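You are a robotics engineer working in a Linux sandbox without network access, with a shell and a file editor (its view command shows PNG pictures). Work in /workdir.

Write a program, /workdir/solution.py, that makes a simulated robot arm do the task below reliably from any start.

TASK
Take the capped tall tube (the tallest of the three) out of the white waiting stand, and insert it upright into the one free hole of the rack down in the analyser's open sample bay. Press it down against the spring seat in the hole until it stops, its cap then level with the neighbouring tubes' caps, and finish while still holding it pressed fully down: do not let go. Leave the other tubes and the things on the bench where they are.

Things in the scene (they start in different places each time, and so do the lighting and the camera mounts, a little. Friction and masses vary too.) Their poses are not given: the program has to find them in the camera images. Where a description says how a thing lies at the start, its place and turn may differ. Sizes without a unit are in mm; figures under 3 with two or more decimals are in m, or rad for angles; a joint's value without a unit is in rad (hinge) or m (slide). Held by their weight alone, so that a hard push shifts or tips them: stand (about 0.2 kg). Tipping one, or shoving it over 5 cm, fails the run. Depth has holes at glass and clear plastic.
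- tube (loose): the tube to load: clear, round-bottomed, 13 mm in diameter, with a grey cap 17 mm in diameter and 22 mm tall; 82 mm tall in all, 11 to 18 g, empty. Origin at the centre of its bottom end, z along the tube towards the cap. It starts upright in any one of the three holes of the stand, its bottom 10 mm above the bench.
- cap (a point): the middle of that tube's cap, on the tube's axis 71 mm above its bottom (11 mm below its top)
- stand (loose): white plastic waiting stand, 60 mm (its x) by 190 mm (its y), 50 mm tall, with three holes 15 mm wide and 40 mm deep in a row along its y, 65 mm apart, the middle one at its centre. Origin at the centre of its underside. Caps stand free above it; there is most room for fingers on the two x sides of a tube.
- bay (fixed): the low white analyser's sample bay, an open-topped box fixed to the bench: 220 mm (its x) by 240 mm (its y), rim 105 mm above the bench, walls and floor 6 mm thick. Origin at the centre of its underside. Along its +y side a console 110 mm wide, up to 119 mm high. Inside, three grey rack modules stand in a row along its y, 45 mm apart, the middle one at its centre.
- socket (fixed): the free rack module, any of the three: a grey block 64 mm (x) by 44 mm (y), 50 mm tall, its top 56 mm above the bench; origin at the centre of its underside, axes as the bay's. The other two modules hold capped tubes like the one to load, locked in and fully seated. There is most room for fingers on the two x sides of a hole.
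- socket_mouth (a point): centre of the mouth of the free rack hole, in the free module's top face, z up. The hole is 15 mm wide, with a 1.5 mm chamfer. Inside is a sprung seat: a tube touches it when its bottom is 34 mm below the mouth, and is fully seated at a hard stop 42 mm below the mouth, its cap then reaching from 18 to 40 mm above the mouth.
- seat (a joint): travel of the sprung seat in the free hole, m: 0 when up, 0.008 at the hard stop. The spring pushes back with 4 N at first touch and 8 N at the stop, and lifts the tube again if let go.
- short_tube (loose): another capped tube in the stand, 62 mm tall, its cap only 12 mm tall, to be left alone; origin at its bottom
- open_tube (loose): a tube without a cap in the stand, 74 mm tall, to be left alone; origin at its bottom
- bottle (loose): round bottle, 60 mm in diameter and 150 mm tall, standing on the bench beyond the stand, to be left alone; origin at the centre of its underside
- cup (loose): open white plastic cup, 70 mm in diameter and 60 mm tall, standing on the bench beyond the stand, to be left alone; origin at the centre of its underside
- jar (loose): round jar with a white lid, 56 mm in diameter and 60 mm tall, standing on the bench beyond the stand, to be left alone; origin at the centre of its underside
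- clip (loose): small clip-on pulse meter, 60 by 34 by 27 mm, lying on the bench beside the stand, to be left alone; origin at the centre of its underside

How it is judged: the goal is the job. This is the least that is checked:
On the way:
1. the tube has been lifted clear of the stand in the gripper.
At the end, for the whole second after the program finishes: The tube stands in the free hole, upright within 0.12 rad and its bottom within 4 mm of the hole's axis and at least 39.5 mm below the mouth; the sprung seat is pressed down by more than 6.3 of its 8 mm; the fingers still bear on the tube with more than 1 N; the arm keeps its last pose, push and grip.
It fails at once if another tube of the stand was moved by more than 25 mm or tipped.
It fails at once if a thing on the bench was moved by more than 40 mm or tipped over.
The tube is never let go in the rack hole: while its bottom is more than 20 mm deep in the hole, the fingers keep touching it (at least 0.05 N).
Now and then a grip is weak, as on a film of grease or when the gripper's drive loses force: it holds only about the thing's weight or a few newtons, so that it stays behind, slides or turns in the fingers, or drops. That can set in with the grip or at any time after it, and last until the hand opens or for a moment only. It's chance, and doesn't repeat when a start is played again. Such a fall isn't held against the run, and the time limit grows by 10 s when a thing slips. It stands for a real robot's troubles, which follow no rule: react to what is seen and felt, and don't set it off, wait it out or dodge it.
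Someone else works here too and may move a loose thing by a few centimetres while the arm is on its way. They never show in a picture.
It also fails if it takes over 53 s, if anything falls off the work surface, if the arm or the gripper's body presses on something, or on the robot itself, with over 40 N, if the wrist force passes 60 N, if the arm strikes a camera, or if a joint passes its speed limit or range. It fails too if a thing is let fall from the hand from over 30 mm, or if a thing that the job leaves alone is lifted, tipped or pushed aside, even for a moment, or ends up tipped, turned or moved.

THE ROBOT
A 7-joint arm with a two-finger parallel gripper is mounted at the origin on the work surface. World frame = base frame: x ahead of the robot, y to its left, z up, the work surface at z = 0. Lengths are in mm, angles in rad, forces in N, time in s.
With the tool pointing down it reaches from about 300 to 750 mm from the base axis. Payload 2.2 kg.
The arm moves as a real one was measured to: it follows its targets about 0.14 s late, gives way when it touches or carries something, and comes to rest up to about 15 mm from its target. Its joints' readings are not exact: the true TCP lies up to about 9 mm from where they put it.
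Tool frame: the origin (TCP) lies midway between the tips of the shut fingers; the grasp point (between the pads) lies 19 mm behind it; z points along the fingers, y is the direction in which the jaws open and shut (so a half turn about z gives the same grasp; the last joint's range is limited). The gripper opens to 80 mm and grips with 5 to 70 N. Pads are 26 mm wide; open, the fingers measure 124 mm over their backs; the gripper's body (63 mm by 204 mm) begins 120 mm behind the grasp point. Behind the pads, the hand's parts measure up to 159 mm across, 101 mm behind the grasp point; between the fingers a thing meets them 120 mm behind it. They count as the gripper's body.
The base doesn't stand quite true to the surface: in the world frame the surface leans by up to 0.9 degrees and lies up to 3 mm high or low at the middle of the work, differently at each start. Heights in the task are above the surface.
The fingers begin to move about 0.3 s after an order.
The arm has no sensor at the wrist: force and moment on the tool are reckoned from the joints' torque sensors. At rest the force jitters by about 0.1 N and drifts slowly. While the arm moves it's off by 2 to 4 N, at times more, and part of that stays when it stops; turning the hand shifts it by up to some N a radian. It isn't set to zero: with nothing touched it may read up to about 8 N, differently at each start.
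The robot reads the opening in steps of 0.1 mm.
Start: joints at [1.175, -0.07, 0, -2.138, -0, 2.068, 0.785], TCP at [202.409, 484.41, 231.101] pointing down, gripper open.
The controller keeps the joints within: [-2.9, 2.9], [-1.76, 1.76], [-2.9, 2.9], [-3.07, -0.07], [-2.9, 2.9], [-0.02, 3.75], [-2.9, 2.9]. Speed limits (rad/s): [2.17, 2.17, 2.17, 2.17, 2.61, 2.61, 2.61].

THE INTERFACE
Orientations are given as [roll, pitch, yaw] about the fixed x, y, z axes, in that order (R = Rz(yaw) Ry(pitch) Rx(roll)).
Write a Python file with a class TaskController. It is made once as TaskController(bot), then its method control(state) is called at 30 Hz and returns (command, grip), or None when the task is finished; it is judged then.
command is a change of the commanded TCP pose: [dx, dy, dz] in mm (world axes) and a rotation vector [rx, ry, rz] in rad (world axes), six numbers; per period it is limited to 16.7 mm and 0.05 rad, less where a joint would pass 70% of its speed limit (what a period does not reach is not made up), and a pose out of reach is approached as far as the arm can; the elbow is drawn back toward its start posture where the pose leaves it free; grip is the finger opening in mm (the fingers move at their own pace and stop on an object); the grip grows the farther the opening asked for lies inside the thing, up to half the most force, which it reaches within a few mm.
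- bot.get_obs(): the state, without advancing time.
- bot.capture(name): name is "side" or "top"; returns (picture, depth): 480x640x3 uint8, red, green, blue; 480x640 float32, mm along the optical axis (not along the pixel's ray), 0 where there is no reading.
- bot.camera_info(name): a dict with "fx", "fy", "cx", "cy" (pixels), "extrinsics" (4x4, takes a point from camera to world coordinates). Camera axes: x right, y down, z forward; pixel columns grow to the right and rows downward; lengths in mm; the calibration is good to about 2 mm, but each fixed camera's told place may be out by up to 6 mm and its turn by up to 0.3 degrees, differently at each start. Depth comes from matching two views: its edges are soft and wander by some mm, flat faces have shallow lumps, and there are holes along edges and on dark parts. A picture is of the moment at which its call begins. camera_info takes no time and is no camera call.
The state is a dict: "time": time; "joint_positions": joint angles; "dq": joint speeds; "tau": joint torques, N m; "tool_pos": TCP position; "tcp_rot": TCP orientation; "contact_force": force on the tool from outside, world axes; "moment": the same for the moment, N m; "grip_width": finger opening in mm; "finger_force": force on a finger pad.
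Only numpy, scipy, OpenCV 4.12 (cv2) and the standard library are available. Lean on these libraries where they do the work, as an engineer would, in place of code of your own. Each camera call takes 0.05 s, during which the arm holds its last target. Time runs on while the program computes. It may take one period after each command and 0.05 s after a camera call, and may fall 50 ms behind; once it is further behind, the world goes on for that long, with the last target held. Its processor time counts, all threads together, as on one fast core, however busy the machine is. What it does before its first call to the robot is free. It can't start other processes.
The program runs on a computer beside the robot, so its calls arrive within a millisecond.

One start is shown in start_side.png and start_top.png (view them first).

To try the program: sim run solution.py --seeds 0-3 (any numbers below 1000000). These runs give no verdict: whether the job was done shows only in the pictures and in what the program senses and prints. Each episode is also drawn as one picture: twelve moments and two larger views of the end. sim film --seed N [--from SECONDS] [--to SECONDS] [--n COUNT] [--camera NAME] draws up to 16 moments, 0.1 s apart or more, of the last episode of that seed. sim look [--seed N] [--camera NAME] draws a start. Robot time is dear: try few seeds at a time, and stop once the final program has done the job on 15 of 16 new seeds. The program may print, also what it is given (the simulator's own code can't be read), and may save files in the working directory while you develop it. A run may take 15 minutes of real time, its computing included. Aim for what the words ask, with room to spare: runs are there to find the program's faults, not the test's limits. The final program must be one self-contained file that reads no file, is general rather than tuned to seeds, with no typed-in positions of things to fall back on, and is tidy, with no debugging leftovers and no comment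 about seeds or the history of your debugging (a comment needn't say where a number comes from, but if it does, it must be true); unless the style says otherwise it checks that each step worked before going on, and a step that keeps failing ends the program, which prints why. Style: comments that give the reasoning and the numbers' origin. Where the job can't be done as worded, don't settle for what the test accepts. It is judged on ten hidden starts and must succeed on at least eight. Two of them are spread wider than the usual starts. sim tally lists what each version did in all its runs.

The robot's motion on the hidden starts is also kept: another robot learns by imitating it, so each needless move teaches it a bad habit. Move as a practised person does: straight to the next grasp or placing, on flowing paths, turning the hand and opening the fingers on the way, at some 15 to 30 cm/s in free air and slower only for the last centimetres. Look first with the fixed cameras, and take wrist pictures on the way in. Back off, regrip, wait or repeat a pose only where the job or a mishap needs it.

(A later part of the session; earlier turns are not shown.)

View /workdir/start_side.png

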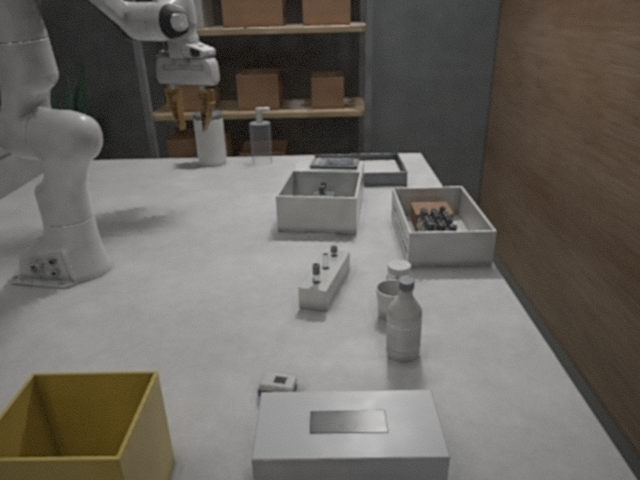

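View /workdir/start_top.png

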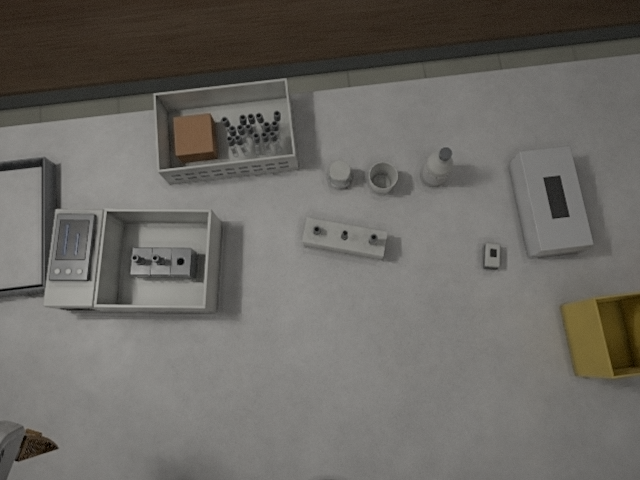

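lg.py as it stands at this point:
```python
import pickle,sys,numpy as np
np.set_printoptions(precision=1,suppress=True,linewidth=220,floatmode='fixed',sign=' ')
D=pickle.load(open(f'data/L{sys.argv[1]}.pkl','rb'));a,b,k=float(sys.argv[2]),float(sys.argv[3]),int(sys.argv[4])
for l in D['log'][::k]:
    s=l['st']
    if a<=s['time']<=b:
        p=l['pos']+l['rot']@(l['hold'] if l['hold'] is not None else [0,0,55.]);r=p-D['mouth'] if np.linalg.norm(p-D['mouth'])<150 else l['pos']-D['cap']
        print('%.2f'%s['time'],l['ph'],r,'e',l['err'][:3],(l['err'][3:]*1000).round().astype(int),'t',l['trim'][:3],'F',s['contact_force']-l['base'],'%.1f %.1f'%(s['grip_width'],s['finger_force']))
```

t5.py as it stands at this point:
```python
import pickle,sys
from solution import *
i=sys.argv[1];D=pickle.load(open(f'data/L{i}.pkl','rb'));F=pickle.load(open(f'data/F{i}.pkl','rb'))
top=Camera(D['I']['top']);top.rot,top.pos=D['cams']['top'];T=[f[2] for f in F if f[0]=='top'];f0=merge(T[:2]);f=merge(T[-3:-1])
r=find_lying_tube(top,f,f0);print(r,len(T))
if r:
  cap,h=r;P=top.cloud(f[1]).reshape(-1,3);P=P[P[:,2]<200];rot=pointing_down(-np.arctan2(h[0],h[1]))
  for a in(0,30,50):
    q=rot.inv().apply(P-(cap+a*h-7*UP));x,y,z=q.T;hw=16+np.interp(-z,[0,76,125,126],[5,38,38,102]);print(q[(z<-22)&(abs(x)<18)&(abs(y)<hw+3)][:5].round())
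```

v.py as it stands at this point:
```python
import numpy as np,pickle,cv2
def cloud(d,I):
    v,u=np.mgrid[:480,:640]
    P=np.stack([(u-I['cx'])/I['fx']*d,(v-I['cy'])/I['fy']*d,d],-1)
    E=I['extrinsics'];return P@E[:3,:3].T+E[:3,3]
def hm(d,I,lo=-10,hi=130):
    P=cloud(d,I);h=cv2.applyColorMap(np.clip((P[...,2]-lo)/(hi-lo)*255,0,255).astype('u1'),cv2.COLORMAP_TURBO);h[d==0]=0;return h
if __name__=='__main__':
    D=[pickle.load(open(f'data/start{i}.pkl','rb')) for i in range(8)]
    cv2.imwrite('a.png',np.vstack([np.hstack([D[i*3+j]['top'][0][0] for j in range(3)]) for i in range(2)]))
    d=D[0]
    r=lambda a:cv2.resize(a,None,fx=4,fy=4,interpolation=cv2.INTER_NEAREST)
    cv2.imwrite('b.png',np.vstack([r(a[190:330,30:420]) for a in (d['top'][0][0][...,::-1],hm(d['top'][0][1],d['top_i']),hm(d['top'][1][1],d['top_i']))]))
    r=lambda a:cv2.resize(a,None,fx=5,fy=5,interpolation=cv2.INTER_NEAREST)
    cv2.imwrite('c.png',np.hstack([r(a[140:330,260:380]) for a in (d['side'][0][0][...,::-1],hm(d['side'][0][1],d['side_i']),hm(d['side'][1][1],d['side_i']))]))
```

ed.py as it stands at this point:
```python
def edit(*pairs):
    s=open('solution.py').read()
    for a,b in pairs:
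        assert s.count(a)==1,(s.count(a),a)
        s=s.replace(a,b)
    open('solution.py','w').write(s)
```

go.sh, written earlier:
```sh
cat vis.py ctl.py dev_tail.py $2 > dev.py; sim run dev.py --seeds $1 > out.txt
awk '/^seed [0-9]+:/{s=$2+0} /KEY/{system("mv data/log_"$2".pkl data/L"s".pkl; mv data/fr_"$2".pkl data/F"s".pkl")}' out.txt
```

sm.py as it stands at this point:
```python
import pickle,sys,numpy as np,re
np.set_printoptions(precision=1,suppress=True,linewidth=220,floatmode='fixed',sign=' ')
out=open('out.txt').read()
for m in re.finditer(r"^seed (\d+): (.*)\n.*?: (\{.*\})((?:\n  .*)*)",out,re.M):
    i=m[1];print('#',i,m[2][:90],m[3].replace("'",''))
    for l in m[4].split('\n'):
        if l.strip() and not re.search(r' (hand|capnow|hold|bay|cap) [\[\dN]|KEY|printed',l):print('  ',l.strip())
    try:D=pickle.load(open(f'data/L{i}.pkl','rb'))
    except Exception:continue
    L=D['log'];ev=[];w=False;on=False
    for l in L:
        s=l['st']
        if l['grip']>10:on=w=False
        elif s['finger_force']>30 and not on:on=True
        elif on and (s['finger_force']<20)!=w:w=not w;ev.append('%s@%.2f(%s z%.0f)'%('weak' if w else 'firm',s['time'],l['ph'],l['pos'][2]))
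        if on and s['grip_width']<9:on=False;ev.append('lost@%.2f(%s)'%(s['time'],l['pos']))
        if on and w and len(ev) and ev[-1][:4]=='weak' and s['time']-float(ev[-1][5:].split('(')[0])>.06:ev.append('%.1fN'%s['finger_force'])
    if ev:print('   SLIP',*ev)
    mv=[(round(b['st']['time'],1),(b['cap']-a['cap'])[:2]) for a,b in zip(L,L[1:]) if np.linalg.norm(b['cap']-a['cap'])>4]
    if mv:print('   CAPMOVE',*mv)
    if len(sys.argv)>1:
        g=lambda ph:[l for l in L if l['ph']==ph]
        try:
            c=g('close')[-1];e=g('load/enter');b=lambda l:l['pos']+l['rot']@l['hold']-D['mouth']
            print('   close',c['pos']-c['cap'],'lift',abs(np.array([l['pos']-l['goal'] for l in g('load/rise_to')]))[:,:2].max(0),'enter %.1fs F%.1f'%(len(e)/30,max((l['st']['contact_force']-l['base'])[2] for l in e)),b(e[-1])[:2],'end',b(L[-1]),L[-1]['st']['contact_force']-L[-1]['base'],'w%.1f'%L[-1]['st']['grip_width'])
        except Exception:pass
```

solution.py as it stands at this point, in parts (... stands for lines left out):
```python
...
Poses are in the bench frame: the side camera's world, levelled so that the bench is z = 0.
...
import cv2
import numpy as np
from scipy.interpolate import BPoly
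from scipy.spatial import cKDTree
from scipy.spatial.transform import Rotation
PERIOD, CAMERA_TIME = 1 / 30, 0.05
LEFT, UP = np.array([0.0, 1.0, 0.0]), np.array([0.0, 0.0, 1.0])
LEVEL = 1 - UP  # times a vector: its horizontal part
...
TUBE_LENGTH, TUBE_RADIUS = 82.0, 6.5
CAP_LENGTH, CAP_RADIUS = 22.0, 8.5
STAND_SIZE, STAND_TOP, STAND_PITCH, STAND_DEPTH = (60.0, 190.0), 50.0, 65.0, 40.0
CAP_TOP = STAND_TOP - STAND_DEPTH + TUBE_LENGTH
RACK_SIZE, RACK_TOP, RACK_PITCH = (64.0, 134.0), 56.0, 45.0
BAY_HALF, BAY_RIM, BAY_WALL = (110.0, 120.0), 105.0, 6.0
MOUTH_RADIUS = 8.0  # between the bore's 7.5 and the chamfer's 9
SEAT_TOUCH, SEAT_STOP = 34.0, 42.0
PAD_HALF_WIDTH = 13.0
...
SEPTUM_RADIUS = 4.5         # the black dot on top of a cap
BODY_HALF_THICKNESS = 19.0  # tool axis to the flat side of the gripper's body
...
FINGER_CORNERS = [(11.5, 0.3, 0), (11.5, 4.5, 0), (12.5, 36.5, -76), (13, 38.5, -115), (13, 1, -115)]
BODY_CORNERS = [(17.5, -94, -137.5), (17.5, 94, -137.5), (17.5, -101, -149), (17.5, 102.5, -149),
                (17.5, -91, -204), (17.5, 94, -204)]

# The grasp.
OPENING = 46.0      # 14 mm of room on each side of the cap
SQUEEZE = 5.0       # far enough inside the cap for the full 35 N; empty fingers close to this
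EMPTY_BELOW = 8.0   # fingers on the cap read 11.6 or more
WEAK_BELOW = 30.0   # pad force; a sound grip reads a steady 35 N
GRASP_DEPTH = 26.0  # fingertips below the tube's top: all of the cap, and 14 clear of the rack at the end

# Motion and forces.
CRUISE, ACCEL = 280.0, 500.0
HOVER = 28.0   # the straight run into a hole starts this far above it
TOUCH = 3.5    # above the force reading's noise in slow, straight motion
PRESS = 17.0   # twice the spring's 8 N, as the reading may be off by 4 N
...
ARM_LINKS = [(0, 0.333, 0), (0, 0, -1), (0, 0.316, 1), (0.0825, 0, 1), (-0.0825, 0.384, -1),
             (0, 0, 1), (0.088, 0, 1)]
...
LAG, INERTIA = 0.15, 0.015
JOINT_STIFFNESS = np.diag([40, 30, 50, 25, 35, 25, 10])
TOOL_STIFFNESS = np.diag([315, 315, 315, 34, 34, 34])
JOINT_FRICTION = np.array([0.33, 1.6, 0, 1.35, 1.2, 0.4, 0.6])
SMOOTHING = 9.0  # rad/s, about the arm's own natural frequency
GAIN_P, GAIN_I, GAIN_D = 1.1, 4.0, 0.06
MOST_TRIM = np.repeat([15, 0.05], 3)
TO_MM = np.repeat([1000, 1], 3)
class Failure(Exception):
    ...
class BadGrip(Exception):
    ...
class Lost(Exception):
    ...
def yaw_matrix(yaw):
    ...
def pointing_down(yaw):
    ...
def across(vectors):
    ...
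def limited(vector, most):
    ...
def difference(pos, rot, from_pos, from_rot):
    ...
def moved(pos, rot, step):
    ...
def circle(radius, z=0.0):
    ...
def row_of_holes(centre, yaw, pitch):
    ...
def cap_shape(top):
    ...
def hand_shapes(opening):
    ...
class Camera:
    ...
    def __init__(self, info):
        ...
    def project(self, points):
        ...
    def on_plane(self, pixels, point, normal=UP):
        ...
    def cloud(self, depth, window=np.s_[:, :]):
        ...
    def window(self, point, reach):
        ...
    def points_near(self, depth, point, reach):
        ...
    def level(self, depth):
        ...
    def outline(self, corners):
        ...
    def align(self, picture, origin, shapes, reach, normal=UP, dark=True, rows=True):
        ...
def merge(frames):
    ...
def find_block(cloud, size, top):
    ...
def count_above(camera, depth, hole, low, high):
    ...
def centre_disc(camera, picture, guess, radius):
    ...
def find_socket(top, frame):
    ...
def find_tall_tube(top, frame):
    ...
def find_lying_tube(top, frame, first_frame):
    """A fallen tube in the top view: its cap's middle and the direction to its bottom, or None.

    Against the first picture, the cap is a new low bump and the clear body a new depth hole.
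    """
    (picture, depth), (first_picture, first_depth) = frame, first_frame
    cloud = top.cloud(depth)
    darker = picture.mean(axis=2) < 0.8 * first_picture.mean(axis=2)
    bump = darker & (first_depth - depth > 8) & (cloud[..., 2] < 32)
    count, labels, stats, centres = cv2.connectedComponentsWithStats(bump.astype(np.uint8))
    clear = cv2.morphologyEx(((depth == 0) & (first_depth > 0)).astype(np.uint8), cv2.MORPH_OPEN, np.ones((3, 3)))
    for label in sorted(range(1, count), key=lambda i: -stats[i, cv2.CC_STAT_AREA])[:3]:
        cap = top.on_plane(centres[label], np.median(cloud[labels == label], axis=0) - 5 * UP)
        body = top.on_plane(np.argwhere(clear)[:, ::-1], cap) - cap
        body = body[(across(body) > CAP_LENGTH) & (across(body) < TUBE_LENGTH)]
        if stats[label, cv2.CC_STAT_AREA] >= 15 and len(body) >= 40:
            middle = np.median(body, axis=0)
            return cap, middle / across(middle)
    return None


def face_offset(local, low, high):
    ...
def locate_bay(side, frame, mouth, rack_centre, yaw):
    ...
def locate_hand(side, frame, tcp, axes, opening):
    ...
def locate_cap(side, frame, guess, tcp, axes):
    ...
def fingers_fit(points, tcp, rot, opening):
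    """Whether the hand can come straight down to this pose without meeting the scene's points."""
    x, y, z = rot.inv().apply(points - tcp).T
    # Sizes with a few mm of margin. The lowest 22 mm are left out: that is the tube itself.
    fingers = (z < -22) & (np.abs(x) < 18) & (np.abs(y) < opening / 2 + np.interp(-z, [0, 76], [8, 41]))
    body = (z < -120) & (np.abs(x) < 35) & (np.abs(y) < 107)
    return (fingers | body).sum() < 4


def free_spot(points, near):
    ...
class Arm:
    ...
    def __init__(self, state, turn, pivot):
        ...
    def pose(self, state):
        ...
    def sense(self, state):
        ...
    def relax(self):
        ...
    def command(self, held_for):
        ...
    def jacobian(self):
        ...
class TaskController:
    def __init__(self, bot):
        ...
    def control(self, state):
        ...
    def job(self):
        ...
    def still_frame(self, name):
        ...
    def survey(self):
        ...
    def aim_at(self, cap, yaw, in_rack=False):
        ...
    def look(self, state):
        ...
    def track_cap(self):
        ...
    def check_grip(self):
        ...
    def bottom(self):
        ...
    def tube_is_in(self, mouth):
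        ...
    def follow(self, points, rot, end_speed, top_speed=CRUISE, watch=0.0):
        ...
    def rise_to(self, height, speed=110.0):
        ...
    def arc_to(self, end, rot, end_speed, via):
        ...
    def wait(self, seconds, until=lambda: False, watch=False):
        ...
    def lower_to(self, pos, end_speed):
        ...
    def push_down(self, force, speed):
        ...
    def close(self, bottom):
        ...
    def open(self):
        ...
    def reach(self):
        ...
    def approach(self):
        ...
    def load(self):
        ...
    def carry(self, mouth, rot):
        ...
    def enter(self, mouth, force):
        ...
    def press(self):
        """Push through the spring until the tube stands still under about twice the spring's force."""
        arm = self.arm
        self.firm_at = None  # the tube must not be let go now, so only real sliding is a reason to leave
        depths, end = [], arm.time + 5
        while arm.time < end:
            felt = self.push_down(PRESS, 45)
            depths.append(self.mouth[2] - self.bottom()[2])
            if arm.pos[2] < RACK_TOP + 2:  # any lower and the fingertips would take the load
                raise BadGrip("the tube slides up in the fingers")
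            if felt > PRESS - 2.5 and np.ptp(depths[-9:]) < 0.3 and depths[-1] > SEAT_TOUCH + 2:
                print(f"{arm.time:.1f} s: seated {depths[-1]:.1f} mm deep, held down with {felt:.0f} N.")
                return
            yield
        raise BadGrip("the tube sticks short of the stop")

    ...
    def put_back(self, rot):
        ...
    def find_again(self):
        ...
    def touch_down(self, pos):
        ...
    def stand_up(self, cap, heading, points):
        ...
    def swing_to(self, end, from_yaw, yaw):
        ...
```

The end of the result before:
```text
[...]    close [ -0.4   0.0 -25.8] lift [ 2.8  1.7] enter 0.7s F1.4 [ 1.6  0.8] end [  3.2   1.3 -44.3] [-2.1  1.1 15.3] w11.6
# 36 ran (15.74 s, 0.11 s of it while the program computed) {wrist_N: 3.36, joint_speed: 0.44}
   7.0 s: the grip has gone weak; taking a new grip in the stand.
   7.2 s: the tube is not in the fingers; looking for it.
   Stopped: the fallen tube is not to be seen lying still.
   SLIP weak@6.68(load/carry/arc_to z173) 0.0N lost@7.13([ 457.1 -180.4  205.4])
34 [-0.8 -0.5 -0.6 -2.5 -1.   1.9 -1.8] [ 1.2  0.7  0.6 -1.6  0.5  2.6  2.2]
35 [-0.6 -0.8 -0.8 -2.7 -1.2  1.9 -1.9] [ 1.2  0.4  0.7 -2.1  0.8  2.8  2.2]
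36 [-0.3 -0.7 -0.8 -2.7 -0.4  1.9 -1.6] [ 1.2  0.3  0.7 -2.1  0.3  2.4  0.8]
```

```bash
cd /workdir; sed -i "s/if on and s\['grip_width'\]<9:/if on and s['grip_width']<9 and s['finger_force']<5:/" sm.py; python3 lg.py 41 9.5 12 1 | sed 's/ e .* F/ F/'; python3 t5.py 36; python3 - <<'E'
import pickle
from solution import *
from v import hm
D=pickle.load(open('data/L36.pkl','rb'));F=pickle.load(open('data/F36.pkl','rb'))
top=Camera(D['I']['top']);top.rot,top.pos=D['cams']['top'];T=[f[2] for f in F if f[0]=='top'];f0=merge(T[:2])
for i in range(3,len(T)-2,2):print(find_lying_tube(top,merge(T[i:i+2]),f0))
cv2.imwrite('a.png',cv2.resize(np.hstack([T[-1][0][100:400,150:600,::-1],hm(T[-1][1],D['I']['top'])[100:400,150:600]]),None,fx=2,fy=2))
E
```

View /workdir/a.png

```text
9.50 load/press [  1.5   0.4 -36.3] F [ 0.0  0.1  0.5] 16.8 0.3
9.53 load/press [  1.5   0.4 -37.8] F [ 0.3 -0.1  0.1] 16.8 0.3
9.57 load/press [  1.6   0.4 -39.1] F [ 1.1  0.7  0.2] 16.8 0.3
9.60 load/press [  1.6   0.4 -40.5] F [ 0.4 -0.8  0.6] 16.8 0.3
9.63 load/press [  1.6   0.4 -41.8] F [ 0.7 -0.5  0.3] 16.8 0.3
9.67 load/press [  1.5   0.4 -43.1] F [-0.4 -0.2  0.7] 16.8 0.2
9.70 load/press [  1.5   0.5 -44.5] F [-1.1 -0.1  0.4] 16.8 0.2
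9.73 load/press [  1.5   0.4 -45.9] F [-0.1 -0.4 -0.3] 16.8 0.2
9.77 load/press [  1.5   0.4 -47.3] F [ 0.9  1.0  0.2] 16.8 0.2
9.80 load/press [  1.5   0.4 -48.7] F [ 1.0 -0.6 -0.5] 16.8 0.2
9.83 load/press [  1.5   0.3 -50.2] F [ 0.3 -0.1 -0.1] 16.8 0.1
9.87 load/press [  1.5   0.3 -51.8] F [ 0.4 -0.6 -0.6] 16.8 0.8
9.90 load/press [  1.8   0.4 -52.7] F [-3.2 -0.4 14.5] 16.8 9.0
9.93 load/press [  2.0   0.5 -52.3] F [-4.8 -1.3  8.9] 16.8 4.8
9.97 load/press [  2.0   0.5 -52.2] F [-3.2 -0.9  7.2] 16.8 4.2
10.00 load/press [  1.8   0.4 -52.4] F [-2.8 -0.7  8.5] 16.8 4.9
10.03 load/press [  1.8   0.4 -52.4] F [-2.6 -1.1  8.4] 16.8 5.0
10.07 load/press [  1.8   0.3 -52.4] F [-2.3 -1.3  8.6] 16.8 5.0
10.10 load/press [  1.7   0.3 -52.5] F [-2.1 -0.9  9.0] 16.8 5.4
10.13 load/press [  1.7   0.3 -52.5] F [-2.4 -1.0 10.2] 16.8 5.9
10.17 load/press [  1.7   0.3 -52.6] F [-2.5 -0.9 11.7] 16.8 6.5
10.20 load/press [  1.7   0.3 -52.7] F [-2.5 -0.9 13.0] 16.8 6.9
10.23 load/press [  1.7   0.3 -52.7] F [-2.4 -1.0 13.7] 16.8 7.2
10.27 load/press [  1.7   0.3 -52.7] F [-2.3 -0.9 14.1] 16.8 7.4
10.30 load/press [  1.7   0.3 -52.8] F [-2.3 -0.6 14.7] 16.8 7.6
10.33 load/press [  1.7   0.3 -52.8] F [-2.2 -0.8 15.0] 16.8 7.8
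10.37 load/press [  1.7   0.3 -52.8] F [-2.4 -0.7 15.5] 16.8 8.0
10.40 load/press [  1.7   0.2 -52.8] F [-2.4 -0.7 15.7] 16.8 8.1
10.43  [  1.7   0.2 -52.8] F [-2.6 -0.5 15.8] 16.8 8.1
None 26
None
None
None
None
None
None
None
None
None
None
None
```

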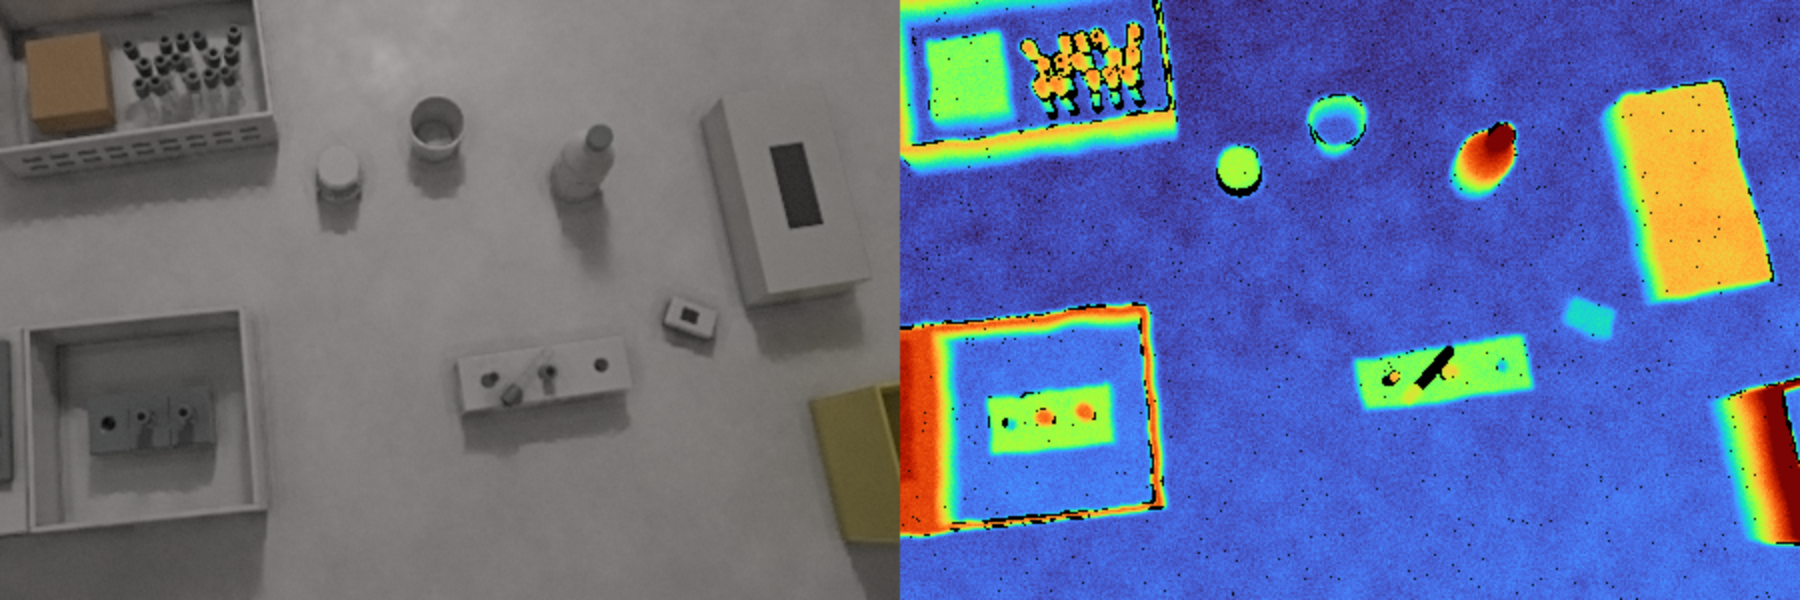

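```bash
cd /workdir; python3 - <<'E'
from ed import edit
edit(("(first_depth - depth > 8) & (cloud[..., 2] < 32)","(first_depth - depth > 8) & (first_depth - depth < 32)"),
("""    # Sizes with a few mm of margin. The lowest 22 mm are left out: that is the tube itself.
    fingers = (z < -22) & (np.abs(x) < 18)""","""    # Sizes with a few mm of margin.
    tube = (z > -22) & (np.abs(y) < 14)
    fingers = (z < -12) & (np.abs(x) < 18)"""),
("(fingers | body).sum()","(fingers & ~tube | body).sum()"),
("""            if arm.pos[2] < RACK_TOP + 2:  # any lower and the fingertips would take the load
""","""            firm = arm.state["finger_force"] > WEAK_BELOW
            # The stop reads up to 5 mm deeper than it is. From 10 mm on it could be the fingertips
            # meeting the rack, which must not pass for the stop.
            if depths[-1] > SEAT_STOP + (9 if firm else 5):
"""),
("if felt > PRESS - 2.5 and","if firm and felt > PRESS - 2.5 and"),
("# fingers on the cap read 11.6 or more","# fingers on the upright cap read 11.6 or more"),
('''f"{arm.time:.1f} s: seated {depths[-1]:.1f} mm deep, held down with {felt:.0f} N."''','''f"{arm.time:.1f} s: seated (depth reads {depths[-1]:.1f} mm), held down with {felt:.0f} N."'''),
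)
E
sed -n '/^class TaskController/,$p' solution.py; awk 'length>120' solution.py; bash go.sh 41 inj_weak.py; python3 sm.py
```

```text
class TaskController:
    def __init__(self, bot):
        cv2.setNumThreads(1)  # the time of all threads counts
        self.bot = bot
        self.top, self.side = Camera(bot.camera_info("top")), Camera(bot.camera_info("side"))
        self.arm = None
        self.grip = OPENING
        self.speed = 0.0        # along the path being followed
        self.hold = None        # the tube's bottom in the tool frame, while it is held
        self.firm_at = None     # when the grip last felt firm; None while that is not watched
        self.watching = False   # whether side pictures are wanted on the way
        self.frame = None       # this period's side picture, if one was taken
        self.looked_at = 0.0
        self.sightings = []     # (TCP, measured offset of the joint readings)
        self.steps = self.job()

    def control(self, state):
        self.frame = None
        if self.watching:
            self.look(state)
            state = self.bot.get_obs()
        self.watching = False
        if self.arm:
            self.arm.sense(state)
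        try:
            next(self.steps)
        except StopIteration:
            return None
        except Failure as why:
            print(f"Stopped: {why}.")
            return None
        self.watching = self.watching and self.arm.time > self.looked_at + 0.17
        return self.arm.command(CAMERA_TIME * self.watching), self.grip

    def job(self):
        self.survey()
        lost = False
        for _ in range(6):
            try:
                if lost:
                    yield from self.find_again()
                lost = False
                yield from self.reach()
                yield from self.close(self.cap - TUBE_LENGTH * UP)
                try:
                    yield from self.load()
                    return
                except BadGrip as why:
                    print(f"{self.arm.time:.1f} s: {why}; taking a new grip in the stand.")
                    yield from self.put_back(pointing_down(self.stand_yaw))
            except Lost:
                print(f"{self.arm.time:.1f} s: the tube is not in the fingers; looking for it.")
                lost = True
        raise Failure("six grips in a row failed")

    # ------------------------------------------------------------ looking

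    def still_frame(self, name):
        return merge([self.bot.capture(name) for _ in range(2)])

    def survey(self):
        """Find the hole and the tube before moving, and bring both cameras into the bench frame."""
        turn = None
        for _ in range(4):
            self.first_frame, side_frame = self.still_frame("top"), self.still_frame("side")
            if turn is None:
                self.top.level(self.first_frame[1])
                turn = self.side.level(side_frame[1])
            socket, tube = find_socket(self.top, self.first_frame), find_tall_tube(self.top, self.first_frame)
            shift = locate_bay(self.side, side_frame, *socket) if socket else None
            if tube and shift is not None:
                break
        else:
            raise Failure(f"the {'rack' if tube else 'tall tube'} does not show in the pictures")
        self.top.pos = self.top.pos + shift
        self.mouth, self.bay_yaw = socket[0] + shift, socket[2]
        self.arm = arm = Arm(self.bot.get_obs(), turn, (self.mouth + tube[0]) / 2 * LEVEL)
        self.lookout = arm.pos, arm.rot  # here the arm hides nothing from the top camera
        self.aim_at(tube[0] + shift, tube[1])
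        seen = locate_cap(self.side, side_frame, self.cap, arm.pos, arm.rot.as_matrix())
        if seen is not None and across(seen - self.cap) < 12:
            # The side camera's bearing is the one that counts; in range both are about as good.
            self.cap[:2] = self.side.on_plane(self.side.project(seen), (seen + self.cap) / 2, LEFT)[:2]
            self.cap_known = True

    def aim_at(self, cap, yaw, in_rack=False):
        self.cap, self.cap_yaw, self.in_rack, self.cap_known = cap, yaw, in_rack, False
        if not in_rack:
            self.stand_yaw = yaw
            self.stand_hole = cap * LEVEL + STAND_TOP * UP

    def look(self, state):
        """Take a side picture and learn from it how far off the joint readings are hereabouts."""
        arm = self.arm
        self.frame, self.looked_at = self.bot.capture("side"), state["time"]
        pos, rot = arm.pose(state)
        seen = locate_hand(self.side, self.frame, pos, rot.as_matrix(), state["grip_width"])
        if seen is not None:
            self.sightings = self.sightings[-4:] + [(pos, arm.offset + seen - pos)]
            nearby = [offset for at, offset in self.sightings if np.linalg.norm(at - pos) < 150]
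            # With fewer than three sightings the old value gets a vote, against a stray one.
            arm.offset_seen = np.median(nearby + [arm.offset_seen] * (len(nearby) < 3), axis=0)

    def track_cap(self):
        """Follow the cap in this period's side picture, as someone may move the stand. True if seen."""
        if self.frame is None or self.in_rack:
            return False
        seen = locate_cap(self.side, self.frame, self.cap, self.arm.pos, self.arm.rot.as_matrix())
        if seen is None:
            return False
        if across(seen - self.cap) > 6:  # more than one picture's error
            self.aim_at(seen, self.cap_yaw)
        elif not self.cap_known:
            self.cap = (self.cap + seen) / 2
        return True

    # ------------------------------------------------------------ elementary moves

    def check_grip(self):
        """Raise if the held tube has gone, or if the grip is weak for more than an instant."""
        if self.hold is None:
            return
        arm = self.arm
        if arm.state["grip_width"] < EMPTY_BELOW and arm.state["finger_force"] < 10:
            raise Lost
        if self.firm_at is not None:
            if arm.state["finger_force"] > WEAK_BELOW:
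                self.firm_at = arm.time
            # While the stand can still catch the tube, there is no reason to risk anything.
            elif arm.time - self.firm_at > (0.05 if self.tube_is_in(self.stand_hole) else 0.3):
                raise BadGrip("the grip has gone weak")

    def bottom(self):
        return self.arm.pos + self.arm.rot.apply(self.hold)

    def tube_is_in(self, mouth):
        return across(self.bottom() - mouth) < 15 and self.bottom()[2] < mouth[2]

    def follow(self, points, rot, end_speed, top_speed=CRUISE, watch=0.0):
        """Move along the Bezier curve to the last point, turning to `rot` on the way.

        Side pictures are taken over the last `watch` mm.
        """
        arm = self.arm
        path = BPoly(np.array([arm.goal_pos, *points])[:, None], [0, 1])(np.linspace(0, 1, 200))
        along = np.r_[0, np.cumsum(np.linalg.norm(np.diff(path, axis=0), axis=1))]
        start, spin = arm.goal_rot, (rot * arm.goal_rot.inv()).as_rotvec()
        top_speed = min(top_speed, 0.6 * along[-1] / (np.linalg.norm(spin) + 1e-9))  # turns peak at 1 rad/s
        left = along[-1]
        while left > 1e-6:
            self.check_grip()
            self.speed = min(top_speed, self.speed + ACCEL * arm.dt, end_speed + 1.8 * left)
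            left = max(0.0, left - self.speed * arm.dt)
            arm.goal_pos = np.array([np.interp(along[-1] - left, along, c) for c in path.T])
            share = min(1.0, (1 - left / along[-1]) / 0.9)
            arm.goal_rot = Rotation.from_rotvec(spin * share ** 2 * (3 - 2 * share)) * start
            self.watching = left < watch
            yield

    def rise_to(self, height, speed=110.0):
        """Go straight up until the TCP is at least this high."""
        arm = self.arm
        if arm.pressing:
            arm.relax()
        if arm.goal_pos[2] < height - 1:
            self.speed = max(0.0, arm.velocity[2])
            yield from self.follow([arm.goal_pos * LEVEL + height * UP], arm.goal_rot, speed, speed)

    def arc_to(self, end, rot, end_speed, via):
        """Swing up, over and straight down onto `end`; `via` is the height of the curve's handles."""
        handles = [p * LEVEL + max(via, p[2]) * UP for p in (self.arm.goal_pos, end)]
        yield from self.follow([*handles, end], rot, end_speed, watch=65)

    def wait(self, seconds, until=lambda: False, watch=False):
        """Hold still until the condition is met (True) or the time is up (False)."""
        self.speed, end = 0.0, self.arm.time + seconds
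        while not until():
            if self.arm.time >= end:
                return False
            self.watching = watch
            yield
        return True

    def lower_to(self, pos, end_speed):
        """Go straight down through free air, and take the force felt on the way as zero."""
        forces = [self.arm.force]
        for _ in self.follow([pos], self.arm.goal_rot, end_speed, 50):
            forces.append(self.arm.force)
            self.watching = self.arm.goal_pos[2] > pos[2] + 10
            yield
        self.no_force = np.median(forces[-12:], axis=0)

    def push_down(self, force, speed):
        """One period of going down at up to `speed` and `force`, giving way to sideways forces."""
        self.check_grip()
        arm = self.arm
        arm.pressing = True
        felt = arm.force - self.no_force
        sideways = felt * LEVEL - limited(felt * LEVEL, 1.5)  # less the reading's noise
        down = np.clip(6 * (force - felt[2]), -15, speed)
        arm.goal_pos = arm.goal_pos + (limited(2.5 * sideways, 10) - down * UP) * arm.dt
        return felt[2]

    def close(self, bottom):
        """Close on the tube whose bottom is at `bottom`."""
        arm = self.arm
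        self.grip = SQUEEZE
        yield from self.wait(1.5, lambda: arm.state["grip_width"] < 2 * CAP_RADIUS)
        self.hold = arm.rot.inv().apply(bottom - arm.pos) * [1, 0, 1]  # the jaws centre it along y
        yield from self.wait(0.3, lambda: arm.state["finger_force"] > WEAK_BELOW)
        # Wider than the cap: the fingers have met something else.
        if arm.state["grip_width"] > 2 * CAP_RADIUS + 2:
            raise Lost
        self.check_grip()

    def open(self):
        self.hold = self.firm_at = None
        self.grip = OPENING
        if not (yield from self.wait(2.0, lambda: self.arm.state["grip_width"] > OPENING - 5)):
            raise Failure("the fingers do not open")

    # ------------------------------------------------------------ the steps

    def reach(self):
        """Bring the open fingers round the cap, starting afresh whenever it is seen to have moved."""
        for _ in range(12):
            aimed = self.cap
            for _ in self.approach():
                if self.track_cap() and across(self.cap - aimed) > 6:
                    break
                yield
            else:
                return
        raise Failure("the tube keeps moving")

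    def approach(self):
        arm, rot = self.arm, pointing_down(self.cap_yaw)
        over = self.cap + 18 * UP
        distance = across(over - arm.goal_pos)
        if distance > 6:
            yield from self.rise_to(over[2] - 5)
            halfway = arm.goal_pos + (over - arm.goal_pos) * LEVEL / 2
            yield from self.follow([halfway, over + min(120, distance / 2) * UP, over], rot, 60, watch=65)
        # Down in the bay the near wall hides the fingers from the side camera.
        yield from self.follow([self.cap - GRASP_DEPTH * UP], rot, 30, 70, watch=0 if self.in_rack else 100)

    def load(self):
        """Carry the held tube to the rack and press it home."""
        arm = self.arm
        if self.in_rack:
            self.no_force = arm.force
        else:
            self.firm_at = arm.time
            self.stand_hole = self.bottom() * LEVEL + STAND_TOP * UP
            yield from self.rise_to(arm.pos[2] + STAND_DEPTH + 5)
            yield from self.carry(self.mouth, pointing_down(self.bay_yaw))
            yield from self.enter(self.mouth, 6.0)
        yield from self.press()

    def carry(self, mouth, rot):
        """Bring the tube's bottom to just above a hole."""
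        entry = mouth - rot.apply(self.hold)
        # Handles 135 above the mouth take the bottom over the bay's rim with some 25 to spare.
        via = entry[2] + min(135, HOVER + across(entry - self.arm.goal_pos))
        yield from self.arc_to(entry + HOVER * UP, rot, 50, via)
        yield from self.lower_to(entry + 2 * UP, 25)

    def enter(self, mouth, force):
        """Feel the tube 12 mm into a hole.

        Its round bottom slides in by itself from some 4 mm off. If it stays on the top face,
        it is drawn along a spiral whose turns are 5 mm apart.
        """
        arm = self.arm
        angle, deepest, sank_at = 0.0, -np.inf, arm.time
        while (depth := mouth[2] - self.bottom()[2]) < 12:
            self.push_down(force, 28)
            if depth > deepest + 0.7:
                deepest, sank_at = depth, arm.time
            if arm.time - sank_at > 0.5:
                growth = 5 / (2 * np.pi)
                step = 20 * arm.dt / (growth * np.hypot(1, angle))
                arm.goal_pos = arm.goal_pos + growth * step * yaw_matrix(angle + step / 2) @ [1, angle, 0]
                angle += step
                if growth * angle > 14:
                    raise Failure("the tube finds no hole within 14 mm of where it was seen")
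            yield

    def press(self):
        """Push through the spring until the tube stands still under about twice the spring's force."""
        arm = self.arm
        self.firm_at = None  # the tube must not be let go now, so only real sliding is a reason to leave
        depths, end = [], arm.time + 5
        while arm.time < end:
            felt = self.push_down(PRESS, 45)
            depths.append(self.mouth[2] - self.bottom()[2])
            firm = arm.state["finger_force"] > WEAK_BELOW
            # The stop reads up to 5 mm deeper than it is. From 10 mm on it could be the fingertips
            # meeting the rack, which must not pass for the stop.
            if depths[-1] > SEAT_STOP + (9 if firm else 5):
                raise BadGrip("the tube slides up in the fingers")
            if firm and felt > PRESS - 2.5 and np.ptp(depths[-9:]) < 0.3 and depths[-1] > SEAT_TOUCH + 2:
                print(f"{arm.time:.1f} s: seated (depth reads {depths[-1]:.1f} mm), held down with {felt:.0f} N.")
                return
            yield
        raise BadGrip("the tube sticks short of the stop")

    # ------------------------------------------------------------ mishaps

    def put_back(self, rot):
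        """Stand the held tube in its hole of the stand, the one place where the hand may open."""
        arm = self.arm
        self.firm_at, self.speed = None, 0.0
        if self.tube_is_in(self.stand_hole - 15 * UP):
            arm.relax()
            self.no_force = arm.force
        else:
            if self.tube_is_in(self.mouth + 10 * UP):
                yield from self.rise_to(arm.pos[2] + self.mouth[2] + 10 - self.bottom()[2], 70)
            stand = find_block(self.top.cloud(self.bot.capture("top")[1]), STAND_SIZE, STAND_TOP)
            if stand:
                hole = min(row_of_holes(*stand, STAND_PITCH), key=lambda h: across(h - self.stand_hole))
                if across(hole - self.stand_hole) > 9:  # beyond the cameras' disagreement: it was moved
                    self.stand_hole = hole
            yield from self.carry(self.stand_hole, rot)
            yield from self.enter(self.stand_hole, 4.0)
        end = arm.time + 3
        while self.stand_hole[2] - self.bottom()[2] < STAND_DEPTH - 2 and self.push_down(9, 45) < 6:
            if arm.time > end:
                raise Failure("the tube does not go down into the stand")
            yield
        arm.relax()
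        self.aim_at(self.bottom() * LEVEL + CAP_TOP * UP, self.stand_yaw)
        yield from self.open()
        yield from self.wait(0.3, self.track_cap, watch=True)

    def find_again(self):
        """Find a lost tube, and leave it standing and aimed at."""
        arm = self.arm
        self.hold = self.firm_at = None
        self.grip, self.in_rack, self.speed = OPENING, False, 0.0
        yield from self.rise_to(CAP_TOP + 15)
        if across(arm.pos - self.stand_hole) < 40:
            self.aim_at(self.stand_hole * LEVEL + CAP_TOP * UP, self.stand_yaw)
            yield from self.open()
            if (yield from self.wait(0.6, self.track_cap, watch=True)):
                return
        home, rot = self.lookout
        yield from self.follow([arm.goal_pos * LEVEL + (home[2] + 60) * UP, home], rot, 80)
        before = None
        for _ in range(12):
            yield from self.wait(0.3)
            frame = self.still_frame("top")
            if standing := find_tall_tube(self.top, frame):
                return self.aim_at(*standing)
            cap = self.mouth + (TUBE_LENGTH - SEAT_TOUCH) * UP
            if count_above(self.top, frame[1], self.mouth, cap[2] - 8, cap[2] + 8) > 5:
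                print("The tube has slipped out of the fingers into the rack hole.")
                return self.aim_at(cap, self.bay_yaw, in_rack=True)
            lying = find_lying_tube(self.top, frame, self.first_frame)
            if lying and before and across(lying[0] - before[0]) < 2:  # it has stopped rolling
                points = self.top.cloud(frame[1]).reshape(-1, 3)
                yield from self.stand_up(*lying, points[points[:, 2] < 200])
                return
            before = lying
        raise Failure("the fallen tube is not to be seen lying still")

    def touch_down(self, pos):
        """Lower the fingertips onto what lies below `pos`, and ease off it. Returns the TCP's height there."""
        arm = self.arm
        yield from self.lower_to(pos, 25)
        while self.push_down(8, 22) < TOUCH:
            if arm.pos[2] < pos[2] - 25:
                raise Failure("the fingertips do not feel the bench")
            yield
        height = arm.pos[2]
        yield from self.rise_to(height + 1.5)
        return height

    def stand_up(self, cap, heading, points):
        """Pick a lying tube up and stand it in the stand.

        It is first laid along y on a free spot. There the hand takes it leaning back by 45
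        degrees, so that the tube is upright when the hand leans forward by as much.
        """
        arm = self.arm
        spot = free_spot(points, (cap + self.stand_hole) / 2)
        # The last joint is in the middle of its range at this yaw. Where the grasp would bring it
        # near its limit of 2.9, take the equal grasp half a turn round, and undo that afterwards.
        middle = np.arctan2(cap[1], cap[0]) - np.pi / 4
        yaw = middle + (np.arctan2(-heading[0], heading[1]) - middle + np.pi) % (2 * np.pi) - np.pi
        flipped = abs(yaw - middle) > 2.5
        if flipped:
            yaw -= np.pi * np.sign(yaw - middle)
        rot, laid = pointing_down(yaw), pointing_down(0)
        narrow = 32.0
        along = next((a for a in (0, 30, 50) if fingers_fit(points, cap + a * heading - 7 * UP, rot, narrow)), None)
        if along is None or not 280 < across(cap) < 760:
            raise Failure("the tube has fallen where the fingers cannot get at it")
        self.grip = narrow
        grasp = cap + along * heading
        yield from self.swing_to(grasp + 30 * UP, self.lookout[1].as_euler("xyz")[2] - np.pi / 2, yaw)
        yield from self.touch_down(grasp)
        yield from self.close(cap + (TUBE_LENGTH - CAP_LENGTH / 2) * heading)

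        yield from self.swing_to(spot + along * LEFT + 35 * UP, yaw, -np.pi * flipped)
        yield from self.touch_down(spot + along * LEFT + 10 * UP)
        bottom = self.bottom() * LEVEL
        yield from self.open()
        if flipped:
            yield from self.swing_to(spot + 80 * UP, -np.pi, 0)

        # Leaning, the pads cross the tube's axis some 9 behind the TCP.
        lean = np.pi / 4
        grasp = bottom - (TUBE_LENGTH - CAP_LENGTH / 2 - 9) * LEFT
        yield from self.follow([grasp + 60 * UP, grasp + 38 * UP], Rotation.from_euler("x", lean) * laid, 40)
        bench = (yield from self.touch_down(grasp + 18 * UP)) - PAD_HALF_WIDTH * np.sin(lean)
        yield from self.close(bottom + (bench + TUBE_RADIUS) * UP)

        slope = (CAP_RADIUS - TUBE_RADIUS) / (TUBE_LENGTH - CAP_LENGTH)  # it lay on its thicker cap
        upright = Rotation.from_euler("x", slope - lean) * laid
        yield from self.rise_to(50)
        yield from self.follow([arm.goal_pos + 130 * UP], upright, 60)
        yield from self.put_back(upright)
        yield from self.rise_to(CAP_TOP + 25)
        yield from self.follow([arm.goal_pos + 40 * UP], laid, 40)

    def swing_to(self, end, from_yaw, yaw):
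        """Cross above the bay's height to `end`, turning through the yaws between the two, however far."""
        arm = self.arm
        yield from self.rise_to(BAY_RIM + 10, 200)
        start, over = arm.goal_pos * LEVEL + 190 * UP, end * LEVEL + 190 * UP
        yield from self.follow([start, (start + over) / 2], pointing_down((from_yaw + yaw) / 2), CRUISE)
        yield from self.follow([over, end * LEVEL + (BAY_RIM + 10) * UP], pointing_down(yaw), 150, watch=80)
        yield from self.follow([end], arm.goal_rot, 50, 150)
# 41 ran (23.15 s, 0.05 s of it while the program computed) {wrist_N: 15.6, joint_speed: 0.29}
   INJ 16.761729515982672
   9.8 s: the tube slides up in the fingers; taking a new grip in the stand.
   21.7 s: seated (depth reads 43.4 mm), held down with 15 N.
   SLIP weak@9.30(load/press z85) 1.1N
```

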